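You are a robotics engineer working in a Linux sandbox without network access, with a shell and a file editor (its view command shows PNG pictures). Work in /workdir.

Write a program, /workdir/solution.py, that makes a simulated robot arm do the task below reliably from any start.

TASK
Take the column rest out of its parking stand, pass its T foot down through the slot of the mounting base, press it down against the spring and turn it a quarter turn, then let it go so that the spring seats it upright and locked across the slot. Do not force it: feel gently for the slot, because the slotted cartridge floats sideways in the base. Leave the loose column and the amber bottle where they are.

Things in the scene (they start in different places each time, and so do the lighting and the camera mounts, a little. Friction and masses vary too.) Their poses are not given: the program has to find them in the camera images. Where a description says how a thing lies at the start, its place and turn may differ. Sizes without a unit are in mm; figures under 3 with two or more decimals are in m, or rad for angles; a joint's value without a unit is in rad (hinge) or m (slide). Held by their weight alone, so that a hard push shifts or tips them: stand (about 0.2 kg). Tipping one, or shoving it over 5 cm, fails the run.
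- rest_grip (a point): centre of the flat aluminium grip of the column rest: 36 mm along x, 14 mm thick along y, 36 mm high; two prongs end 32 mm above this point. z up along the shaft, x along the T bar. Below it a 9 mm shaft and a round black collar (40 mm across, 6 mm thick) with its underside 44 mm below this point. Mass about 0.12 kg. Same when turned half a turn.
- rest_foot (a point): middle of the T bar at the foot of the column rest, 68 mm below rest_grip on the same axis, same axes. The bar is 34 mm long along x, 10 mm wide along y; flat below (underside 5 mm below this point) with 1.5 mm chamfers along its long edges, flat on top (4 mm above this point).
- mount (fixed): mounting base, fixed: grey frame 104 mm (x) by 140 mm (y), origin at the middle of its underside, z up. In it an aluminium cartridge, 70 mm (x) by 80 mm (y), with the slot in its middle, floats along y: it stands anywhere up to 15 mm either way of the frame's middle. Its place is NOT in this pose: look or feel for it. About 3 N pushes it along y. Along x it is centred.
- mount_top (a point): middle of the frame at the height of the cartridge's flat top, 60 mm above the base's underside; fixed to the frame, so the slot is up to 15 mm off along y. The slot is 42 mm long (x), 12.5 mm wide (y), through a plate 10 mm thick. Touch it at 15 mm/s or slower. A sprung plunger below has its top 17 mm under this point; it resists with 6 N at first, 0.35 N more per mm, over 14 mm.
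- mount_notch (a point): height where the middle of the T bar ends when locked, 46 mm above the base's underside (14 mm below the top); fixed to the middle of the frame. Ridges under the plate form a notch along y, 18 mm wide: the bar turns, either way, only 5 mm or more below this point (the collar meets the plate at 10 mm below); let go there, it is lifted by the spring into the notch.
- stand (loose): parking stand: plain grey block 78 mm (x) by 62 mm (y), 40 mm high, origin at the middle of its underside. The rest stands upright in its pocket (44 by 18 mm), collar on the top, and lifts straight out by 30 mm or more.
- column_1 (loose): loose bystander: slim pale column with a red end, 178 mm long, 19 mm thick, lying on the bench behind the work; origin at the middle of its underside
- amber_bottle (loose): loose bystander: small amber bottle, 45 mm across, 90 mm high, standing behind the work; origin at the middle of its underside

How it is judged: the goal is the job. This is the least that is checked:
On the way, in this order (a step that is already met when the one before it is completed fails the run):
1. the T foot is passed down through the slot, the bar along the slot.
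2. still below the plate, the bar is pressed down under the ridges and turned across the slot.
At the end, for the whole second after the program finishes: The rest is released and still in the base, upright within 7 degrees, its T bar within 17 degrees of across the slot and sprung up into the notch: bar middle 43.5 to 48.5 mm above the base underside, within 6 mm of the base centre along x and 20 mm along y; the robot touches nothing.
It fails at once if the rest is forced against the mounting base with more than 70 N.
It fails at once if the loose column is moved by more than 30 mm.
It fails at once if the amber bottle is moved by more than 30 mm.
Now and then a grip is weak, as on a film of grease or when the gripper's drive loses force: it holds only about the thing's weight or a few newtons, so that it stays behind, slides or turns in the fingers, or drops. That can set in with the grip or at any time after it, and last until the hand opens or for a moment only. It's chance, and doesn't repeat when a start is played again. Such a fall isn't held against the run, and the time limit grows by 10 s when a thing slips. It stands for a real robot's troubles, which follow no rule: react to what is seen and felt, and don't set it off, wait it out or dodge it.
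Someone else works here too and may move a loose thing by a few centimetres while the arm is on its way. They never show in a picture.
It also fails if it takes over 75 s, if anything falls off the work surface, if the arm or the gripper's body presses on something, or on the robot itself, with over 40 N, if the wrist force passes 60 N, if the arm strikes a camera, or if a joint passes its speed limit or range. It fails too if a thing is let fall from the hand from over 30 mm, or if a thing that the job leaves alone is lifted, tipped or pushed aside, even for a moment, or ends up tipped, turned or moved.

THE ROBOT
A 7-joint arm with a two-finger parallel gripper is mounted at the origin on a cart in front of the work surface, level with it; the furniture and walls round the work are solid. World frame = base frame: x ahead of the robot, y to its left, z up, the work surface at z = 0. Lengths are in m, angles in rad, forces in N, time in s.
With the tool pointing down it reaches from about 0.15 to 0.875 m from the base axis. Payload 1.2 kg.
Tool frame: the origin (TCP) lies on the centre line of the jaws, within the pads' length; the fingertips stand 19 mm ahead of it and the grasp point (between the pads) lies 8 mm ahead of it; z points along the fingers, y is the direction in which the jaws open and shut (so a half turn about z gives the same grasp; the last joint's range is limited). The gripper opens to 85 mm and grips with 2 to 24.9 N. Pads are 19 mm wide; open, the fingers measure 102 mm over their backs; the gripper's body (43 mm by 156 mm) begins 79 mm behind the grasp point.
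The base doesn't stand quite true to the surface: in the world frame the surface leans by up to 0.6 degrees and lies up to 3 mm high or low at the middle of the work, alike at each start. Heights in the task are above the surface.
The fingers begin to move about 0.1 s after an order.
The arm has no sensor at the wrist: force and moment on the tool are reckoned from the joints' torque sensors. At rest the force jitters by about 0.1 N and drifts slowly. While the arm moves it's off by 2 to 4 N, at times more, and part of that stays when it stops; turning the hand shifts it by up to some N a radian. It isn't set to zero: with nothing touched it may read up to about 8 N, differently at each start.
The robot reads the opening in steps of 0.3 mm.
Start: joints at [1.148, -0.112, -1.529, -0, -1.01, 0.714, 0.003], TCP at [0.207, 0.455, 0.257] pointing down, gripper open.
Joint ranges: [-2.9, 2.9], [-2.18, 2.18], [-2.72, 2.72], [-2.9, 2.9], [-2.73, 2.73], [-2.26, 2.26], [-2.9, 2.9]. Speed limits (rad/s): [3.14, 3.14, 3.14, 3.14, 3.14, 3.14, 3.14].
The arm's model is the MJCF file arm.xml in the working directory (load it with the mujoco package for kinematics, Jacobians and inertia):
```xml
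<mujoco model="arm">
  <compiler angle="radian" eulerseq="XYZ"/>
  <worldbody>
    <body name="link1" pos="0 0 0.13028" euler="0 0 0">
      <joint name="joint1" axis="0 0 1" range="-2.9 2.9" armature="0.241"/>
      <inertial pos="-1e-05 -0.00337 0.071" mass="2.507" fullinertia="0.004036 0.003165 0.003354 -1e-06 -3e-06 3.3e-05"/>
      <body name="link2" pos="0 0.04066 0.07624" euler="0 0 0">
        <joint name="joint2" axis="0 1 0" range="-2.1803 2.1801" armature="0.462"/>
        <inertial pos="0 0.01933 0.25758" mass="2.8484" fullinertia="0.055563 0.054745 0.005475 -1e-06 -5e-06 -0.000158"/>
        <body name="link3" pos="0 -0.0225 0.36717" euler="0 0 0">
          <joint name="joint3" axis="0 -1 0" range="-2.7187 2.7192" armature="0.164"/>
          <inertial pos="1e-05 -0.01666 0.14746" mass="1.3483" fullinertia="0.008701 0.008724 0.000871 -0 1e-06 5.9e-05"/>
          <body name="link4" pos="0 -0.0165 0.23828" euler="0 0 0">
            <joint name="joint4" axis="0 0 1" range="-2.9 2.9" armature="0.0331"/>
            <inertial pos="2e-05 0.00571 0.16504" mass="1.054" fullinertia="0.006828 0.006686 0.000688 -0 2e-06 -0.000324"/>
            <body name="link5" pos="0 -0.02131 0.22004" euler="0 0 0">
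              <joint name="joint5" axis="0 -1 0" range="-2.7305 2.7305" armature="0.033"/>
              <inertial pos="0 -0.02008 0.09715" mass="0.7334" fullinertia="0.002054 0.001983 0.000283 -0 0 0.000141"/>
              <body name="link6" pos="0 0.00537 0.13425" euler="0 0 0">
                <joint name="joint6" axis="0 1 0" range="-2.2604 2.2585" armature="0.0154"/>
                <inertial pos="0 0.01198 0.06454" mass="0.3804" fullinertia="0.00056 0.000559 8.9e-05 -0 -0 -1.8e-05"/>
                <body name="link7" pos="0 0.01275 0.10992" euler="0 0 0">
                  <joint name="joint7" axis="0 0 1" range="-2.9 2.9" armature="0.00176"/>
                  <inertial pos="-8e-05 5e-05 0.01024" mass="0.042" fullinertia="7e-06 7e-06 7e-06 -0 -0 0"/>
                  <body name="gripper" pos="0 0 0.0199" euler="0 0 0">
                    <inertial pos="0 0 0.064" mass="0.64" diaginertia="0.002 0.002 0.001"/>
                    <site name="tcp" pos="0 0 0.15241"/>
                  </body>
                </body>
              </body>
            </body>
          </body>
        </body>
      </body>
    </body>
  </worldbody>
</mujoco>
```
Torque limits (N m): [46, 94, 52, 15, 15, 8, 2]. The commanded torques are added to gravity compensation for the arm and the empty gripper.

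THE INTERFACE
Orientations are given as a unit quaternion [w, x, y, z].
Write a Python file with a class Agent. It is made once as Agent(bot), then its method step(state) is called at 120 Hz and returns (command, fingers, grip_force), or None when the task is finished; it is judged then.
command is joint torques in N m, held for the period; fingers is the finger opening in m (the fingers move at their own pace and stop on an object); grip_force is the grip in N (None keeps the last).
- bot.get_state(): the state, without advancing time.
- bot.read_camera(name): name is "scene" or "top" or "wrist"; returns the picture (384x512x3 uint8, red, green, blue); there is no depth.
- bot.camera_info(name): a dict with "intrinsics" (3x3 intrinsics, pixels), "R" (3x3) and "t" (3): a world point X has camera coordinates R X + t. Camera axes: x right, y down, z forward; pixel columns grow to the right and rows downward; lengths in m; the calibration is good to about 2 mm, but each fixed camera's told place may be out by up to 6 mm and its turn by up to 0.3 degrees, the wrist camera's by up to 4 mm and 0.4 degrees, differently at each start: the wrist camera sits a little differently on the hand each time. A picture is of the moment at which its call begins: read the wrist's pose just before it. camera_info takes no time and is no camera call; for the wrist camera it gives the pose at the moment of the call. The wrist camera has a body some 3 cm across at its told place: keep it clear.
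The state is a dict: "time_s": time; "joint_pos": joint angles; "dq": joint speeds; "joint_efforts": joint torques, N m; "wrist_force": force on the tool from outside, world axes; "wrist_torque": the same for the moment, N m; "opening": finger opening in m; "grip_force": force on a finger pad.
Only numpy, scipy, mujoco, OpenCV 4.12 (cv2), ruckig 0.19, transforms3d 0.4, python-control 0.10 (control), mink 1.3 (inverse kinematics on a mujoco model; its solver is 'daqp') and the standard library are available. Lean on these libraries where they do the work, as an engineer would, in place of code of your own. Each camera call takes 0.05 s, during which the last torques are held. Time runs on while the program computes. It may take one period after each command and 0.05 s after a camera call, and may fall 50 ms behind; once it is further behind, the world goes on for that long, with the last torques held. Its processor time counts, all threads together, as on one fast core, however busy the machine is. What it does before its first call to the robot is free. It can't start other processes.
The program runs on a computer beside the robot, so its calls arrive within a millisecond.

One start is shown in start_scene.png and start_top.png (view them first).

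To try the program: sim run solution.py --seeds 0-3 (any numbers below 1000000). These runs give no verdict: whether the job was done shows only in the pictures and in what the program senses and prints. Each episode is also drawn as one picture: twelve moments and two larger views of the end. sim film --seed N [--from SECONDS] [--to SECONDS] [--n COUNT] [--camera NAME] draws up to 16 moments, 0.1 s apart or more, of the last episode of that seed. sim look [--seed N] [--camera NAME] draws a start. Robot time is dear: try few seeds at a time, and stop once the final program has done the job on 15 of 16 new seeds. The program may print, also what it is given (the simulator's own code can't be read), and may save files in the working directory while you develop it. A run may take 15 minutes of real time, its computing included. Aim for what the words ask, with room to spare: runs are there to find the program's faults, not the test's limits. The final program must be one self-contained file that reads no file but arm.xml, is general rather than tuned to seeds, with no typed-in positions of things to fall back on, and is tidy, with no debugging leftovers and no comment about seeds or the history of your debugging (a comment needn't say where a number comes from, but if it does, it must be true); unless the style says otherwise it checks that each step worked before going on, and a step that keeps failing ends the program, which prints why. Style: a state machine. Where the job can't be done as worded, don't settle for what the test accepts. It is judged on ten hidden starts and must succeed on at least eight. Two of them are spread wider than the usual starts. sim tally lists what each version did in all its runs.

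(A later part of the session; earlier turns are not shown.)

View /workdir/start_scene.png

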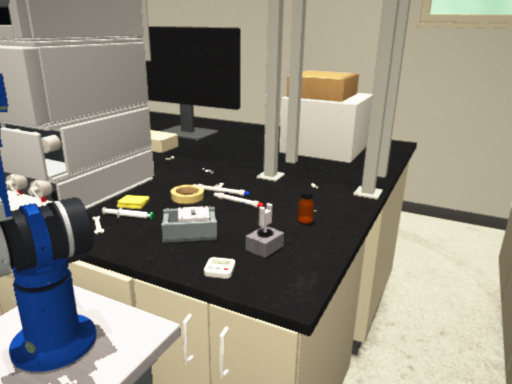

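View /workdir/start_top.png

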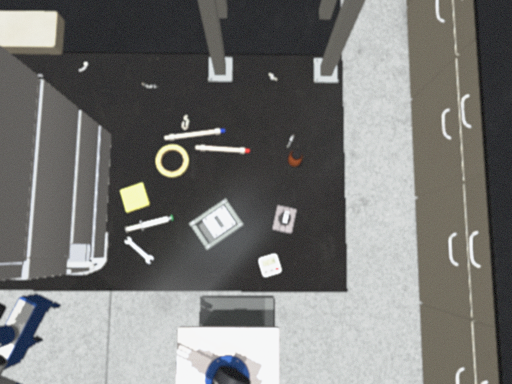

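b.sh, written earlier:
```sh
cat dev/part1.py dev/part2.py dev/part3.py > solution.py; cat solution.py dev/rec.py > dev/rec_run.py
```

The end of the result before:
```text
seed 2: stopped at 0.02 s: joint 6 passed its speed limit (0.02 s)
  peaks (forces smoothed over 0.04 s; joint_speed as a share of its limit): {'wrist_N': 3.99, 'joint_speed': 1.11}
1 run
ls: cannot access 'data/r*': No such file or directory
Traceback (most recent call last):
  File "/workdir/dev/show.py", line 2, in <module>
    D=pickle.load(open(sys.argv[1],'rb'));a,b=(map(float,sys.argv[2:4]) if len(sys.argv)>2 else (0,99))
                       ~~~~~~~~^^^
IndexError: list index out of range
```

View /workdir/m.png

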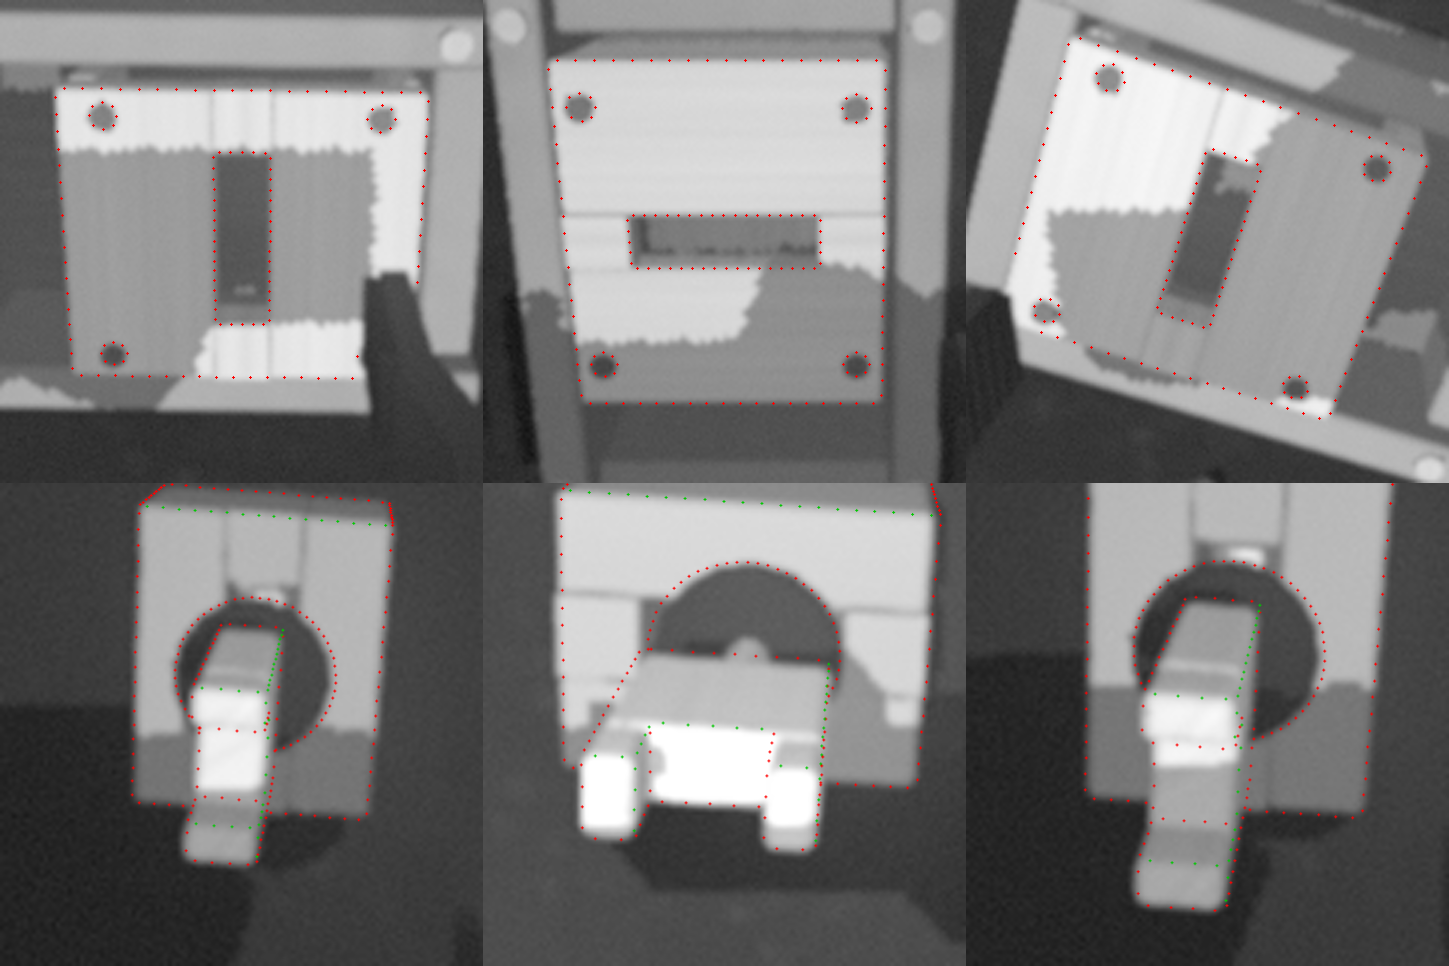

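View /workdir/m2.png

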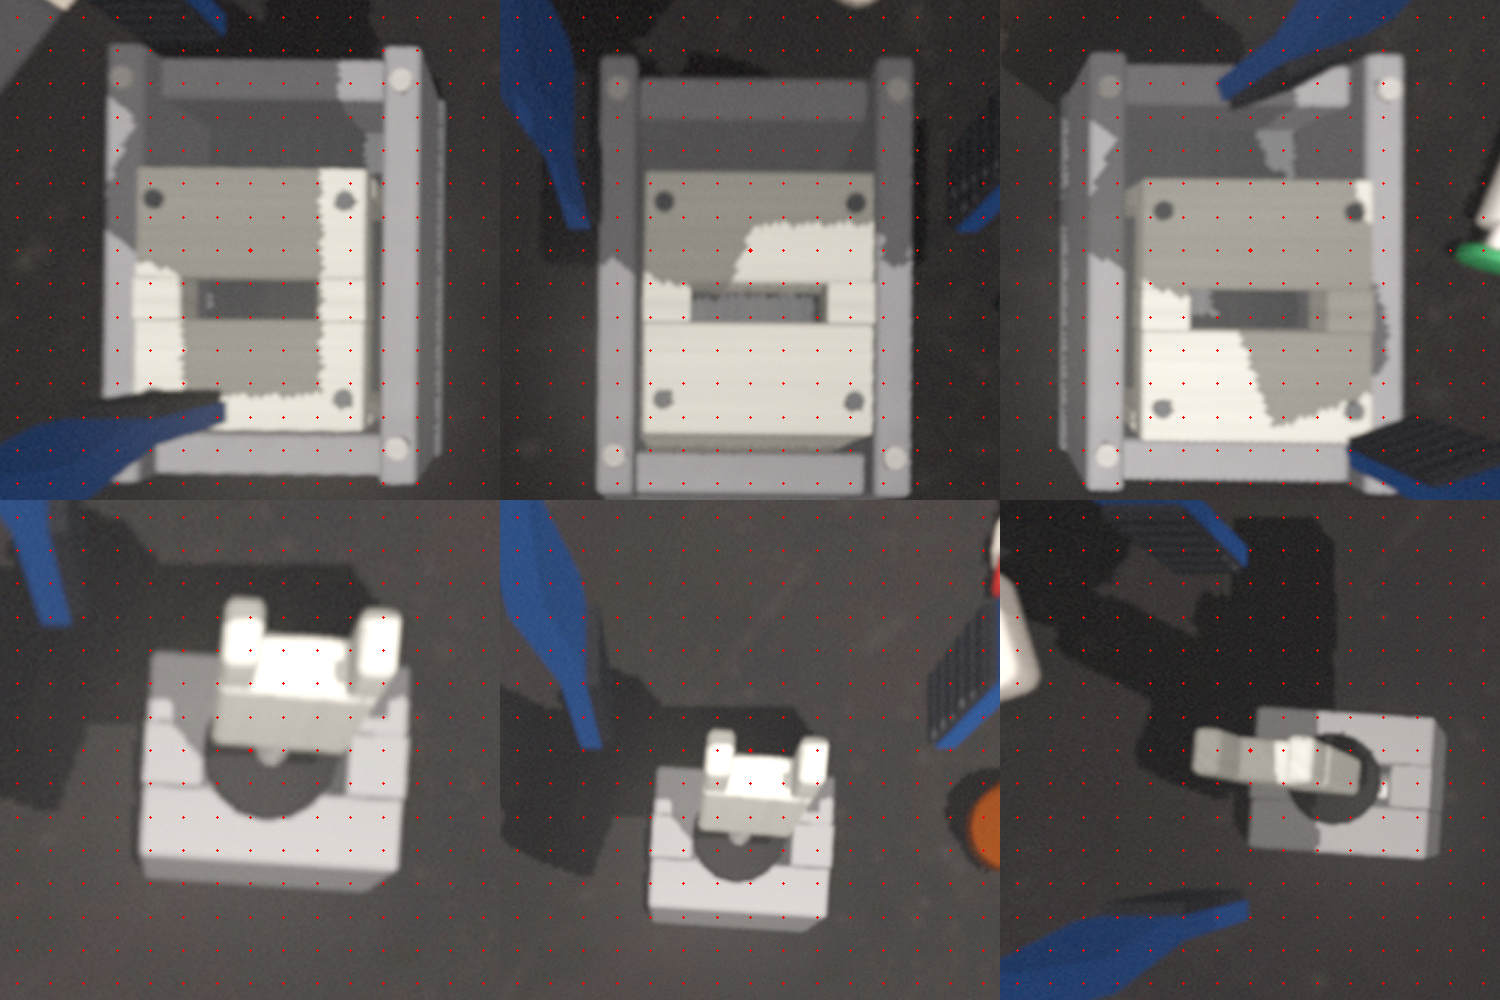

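```bash
cd /workdir; sed -i 's/coordinates\[3:\]).as_rotvec())$/coordinates[3:]).as_rotvec()) @ DOWN/' dev/part2.py; sh b.sh
cat > dev/armtest.py <<'E'
import sys;sys.path.insert(0,'.');from solution import *;import cs
m=cs.build(.02);d=mujoco.MjData(m);d.qpos[::2]=[1.148,-0.112,-1.529,0,-1.01,0.714,0.003];a=Arm()
def g():
    for T in [spin(1.14)@shift(.3,0,.25),shift(.5,0,.2)@spin(.5),shift(.5,0,.11)@spin(-1),shift(.5,-.3,.2)]:
        yield from a.move(T@DOWN);t=d.time;yield from a.settle();print(t,d.time,a.lag[:3,3]*1e3,mx)
    yield from a.move(shift(.5,0,.2)@DOWN,until=lambda:a.tool[1,3]>-.2);yield from a.settle();print(a.tool[:3,3])
G=g();mx=0;u0=np.zeros(7)
while 1:
    q=d.qpos[::2]+d.qpos[1::2];a.sense(dict(time_s=d.time,joint_pos=q,dq=d.qvel[::2].copy(),wrist_force=np.zeros(3)))
    if next(G,1):break
    u=a.torque();cs.fk(q)
    for _ in range(8): d.qfrc_applied[::2]=u0+cs.d0.qfrc_bias;mujoco.mj_step(m,d)
    u0=u;mx=max(mx,abs(d.qvel[::2]).max())
E
timeout 60 python dev/armtest.py
```

```text
1.216670559999994 1.2916707999999937 [ 0.11 -0.74 -0.12] 0.844383449603459
3.150010080000229 3.2250103200002447 [-0.64  0.32 -0.13] 1.2176308872928845
4.875015600000587 4.950015840000603 [0.14 0.12 0.23] 1.4040913974960552
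6.558354320000937 6.633354560000953 [-0.18 -0.51 -0.  ] 1.5861858307157743
[ 0.5  -0.11  0.2 ]
```

```bash
cd /workdir; python - <<'E'
s=open('dev/part2.py').read()
s=s.replace('''        self.path.max_acceleration = [0.7] * 3 + [3.5, 2, 2]
        self.path.max_jerk = [4] * 3 + [20, 10, 10]
''','''        self.path.max_acceleration, self.path.max_jerk = self.ACCELERATION, self.JERK
''').replace('''    JOINT_SPEED = 2.3
''','''    JOINT_SPEED = 2.3
    ACCELERATION = np.array([0.7, 0.7, 0.7, 3.5, 2, 2])
    JERK = np.array([4, 4, 4, 20, 10, 10.0])
''').replace('''ControlInterface.Velocity
''','''ControlInterface.Velocity
        self.path.max_acceleration, self.path.max_jerk = 3 * self.ACCELERATION, 12 * self.JERK
''').replace('''ControlInterface.Position
''','''ControlInterface.Position
        self.path.max_acceleration, self.path.max_jerk = self.ACCELERATION, self.JERK
''')
open('dev/part2.py','w').write(s)
E
sh b.sh; python dev/armtest.py|tail -1; sim run dev/rec_run.py --seeds 2; python dev/show.py $(ls -t data/r*|head -1)
```

View /workdir/m.png

View /workdir/m2.png

```text
[ 0.5  -0.17  0.2 ]
seed 2: ran (28.97 s, 0.13 s of it while the program computed)
  peaks (forces smoothed over 0.04 s; joint_speed as a share of its limit): {'wrist_N': 14.65, 'joint_speed': 0.46}
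  printed:
    bottom [0.0003 0.0001 0.0428]
    data/r66730.pkl
seed 2 drawn, picture: /workdir/pics/film_4_2.png
1 run
8.1 CARTRIDGE 0.95 w[566.4, 33.9, 59.0, -12.2, -0.3, 0.2] hand[9.8, -4.0, -56.1, -2.6, -0.3, 0.2] slot
10.8 PARKED_REST 0.88 w[624.0, -301.8, 84.1, -3.3, 0.2, -0.3] hand[-0.7, -10.9, -89.9, -3.2, 0.1, -0.3] slot[127.2, -316.0, 25.1, 8.9, 0.2, -0.3]
10.8 REST 0.85 w[624.5, -301.9, 84.5, -4.0, -0.2, -0.3] hand[-0.1, -11.0, -89.6, -3.9, -0.2, -0.3] slot[127.8, -315.9, 25.4, 8.2, -0.2, -0.3]
12.8 PARKED_REST 0.78 w[624.0, -301.4, 83.9, -3.5, 0.0, -0.5] hand[-0.6, 1.0, -0.8, 0.5, 0.1, -0.5] slot[127.2, -315.5, 24.8, 8.7, 0.0, -0.5]
12.8 REST 0.68 w[624.9, -301.8, 84.7, -5.2, -0.5, -0.2] hand[0.4, 0.7, 0.1, -1.2, -0.4, -0.2] slot[128.1, -315.8, 25.7, 7.0, -0.5, -0.2]
13.7 REST 0.68 w[624.9, -302.2, 84.7, -4.0, -0.9, -0.1] hand[0.3, -0.1, 0.0, -0.0, -0.9, -0.0] slot[128.2, -316.2, 25.6, 8.2, -0.9, -0.1]
15.2 REST 0.61 w[624.7, -301.7, 173.7, -4.0, -0.7, 0.1] hand[0.3, 0.1, 0.1, 0.0, -0.8, 0.1] slot[127.9, -315.7, 114.7, 8.2, -0.7, 0.1]
17.9 REST 0.59 w[566.4, 33.6, 141.1, -12.2, -0.5, -0.1] hand[0.4, -0.4, 0.5, -0.1, -0.5, -0.1] slot[0.1, -0.3, 82.1, -0.0, -0.5, -0.1]
17.9 CARTRIDGE 0.72 w[566.5, 33.9, 59.6, -12.0, -0.1, 0.0] hand[0.5, -0.2, -81.1, 0.1, -0.1, 0.0] slot[0.2, 0.0, 0.5, 0.2, -0.1, 0.0]
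22.1 REST 0.61 w[566.7, 33.7, 102.1, -12.2, -0.6, -0.1] hand[0.1, -0.2, 0.2, -0.0, -0.6, -0.1] slot[0.4, -0.1, 43.1, -0.0, -0.6, -0.1]
25.1 REST 0.70 w[565.8, 34.4, 111.1, 77.8, -0.5, -0.1] hand[0.6, -0.0, 0.7, 0.1, -0.5, -0.2] slot[-0.7, 0.4, 52.0, 90.0, -0.5, -0.1]
26.2 REST 0.70 w[564.5, 33.8, 109.9, 76.9, -1.1, -1.2] hand[-0.1, 1.5, -0.1, -1.1, -1.1, -1.2] slot[-1.8, -0.5, 50.8, 89.1, -1.1, -1.2]
27.5 REST 0.71 w[564.1, 32.8, 107.2, 77.0, -0.9, -1.1] hand[-1.4, 1.8, -76.3, -0.8, -1.0, -1.2] slot[-1.9, -1.6, 48.2, 89.2, -0.9, -1.1]
27.5 REST 0.69 w[564.2, 33.3, 108.3, 77.0, -0.7, -1.1] hand[-0.9, 1.8, -75.2, -0.8, -0.8, -1.1] slot[-1.9, -1.1, 49.2, 89.2, -0.7, -1.1]
```

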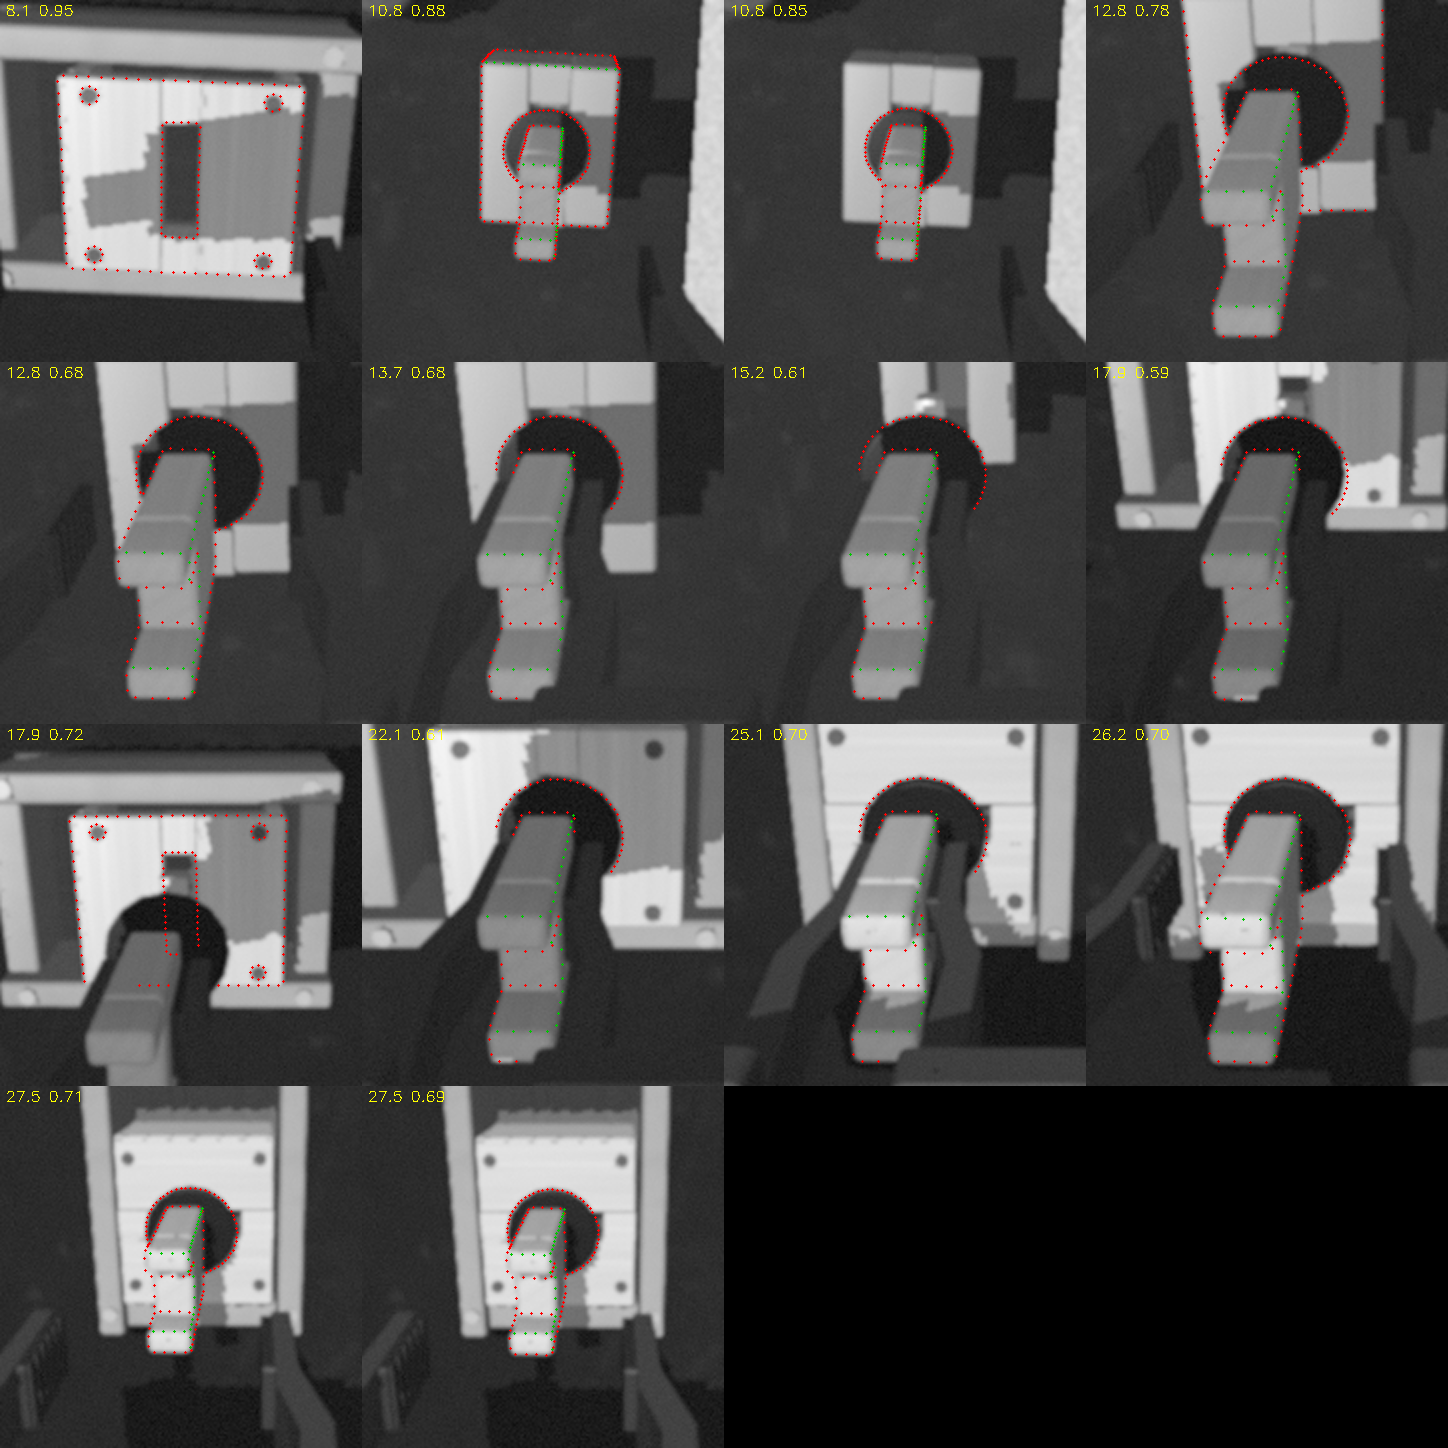

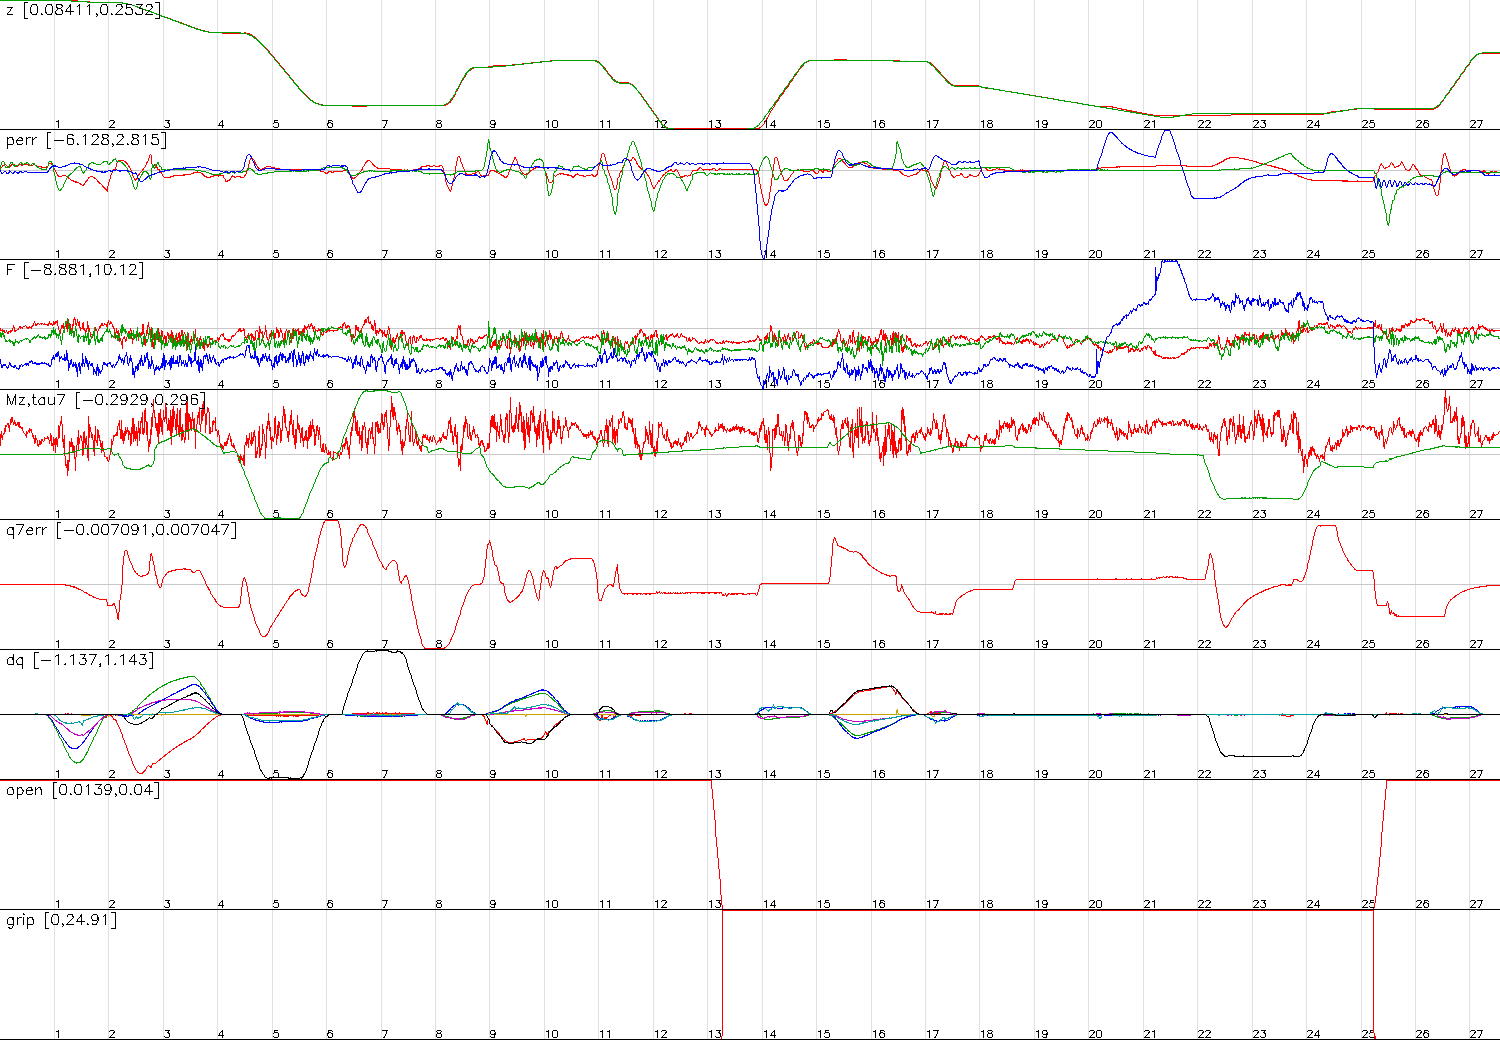

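```bash
cd /workdir; cat > dev/z.py <<'E'
import sys,pickle;sys.path.insert(0,'.');import solution as S;from solution import *;from tools import *
D=pickle.load(open('data/r66730.pkl','rb'));I=[]
for k in (2,4,9,10,11,12):
    f=D['fits'][k];v=View.__new__(View);v.__dict__=f['views'][-1];h=45 if k in(2,12) else 85
    I.append(overlay(v,[(REST,f['pose'])],h,500//(2*h)+1))
    if k>9:
        c=run(fit([v],CARTRIDGE,D['slot'],ON_SURFACE));print(relative(D['slot'],c.pose)[:3,3]*1e3,c.score)
        for z in (48,51,54,57):
            c=run(fit([v],REST,D['slot']@spin(np.pi/2)@shift(z=z*MM),IN_SLOT));print(' ',z,relative(D['slot'],c.pose)[:3,3]*1e3,c.score)
grid(I,3)
E
python dev/z.py
```

View /workdir/m.png

View /workdir/pics/film_4_2.png

```text
[-0.07531416 -0.12194414 -0.56288538] 0.6942148760330579
  48 [-1.366009   -1.96487249 46.91051879] 0.6237623762376238
  51 [-0.48253742  0.46638415 52.12282926] 0.6632653061224489
  54 [-0.51214829  0.38034859 52.06536944] 0.673469387755102
  57 [-4.18841494e-01 -5.91453100e-03  5.36060516e+01] 0.6288659793814433
[-0.12482807 -0.21803645 -0.72225934] 0.6176470588235294
  48 [-1.5411168  -0.40276833 49.36240369] 0.541095890410959
  51 [-1.4303901   0.16640668 51.57107104] 0.6482758620689655
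  54 [-1.42147433  0.15142318 51.87782461] 0.6827586206896552
  57 [-1.84981647 -1.14787291 50.74387122] 0.7586206896551724
[ 0.02553364 -0.40192695 -0.64910966] 0.7019867549668874
  48 [-1.95040792 -1.5457572  47.33189433] 0.7210884353741497
  51 [-1.89852594 -1.48768353 48.3997807 ] 0.7054794520547946
  54 [-1.8233886  -1.19856846 49.0937444 ] 0.7191780821917808
  57 [-1.70821608 -0.77890986 50.09009891] 0.7074829931972789
```

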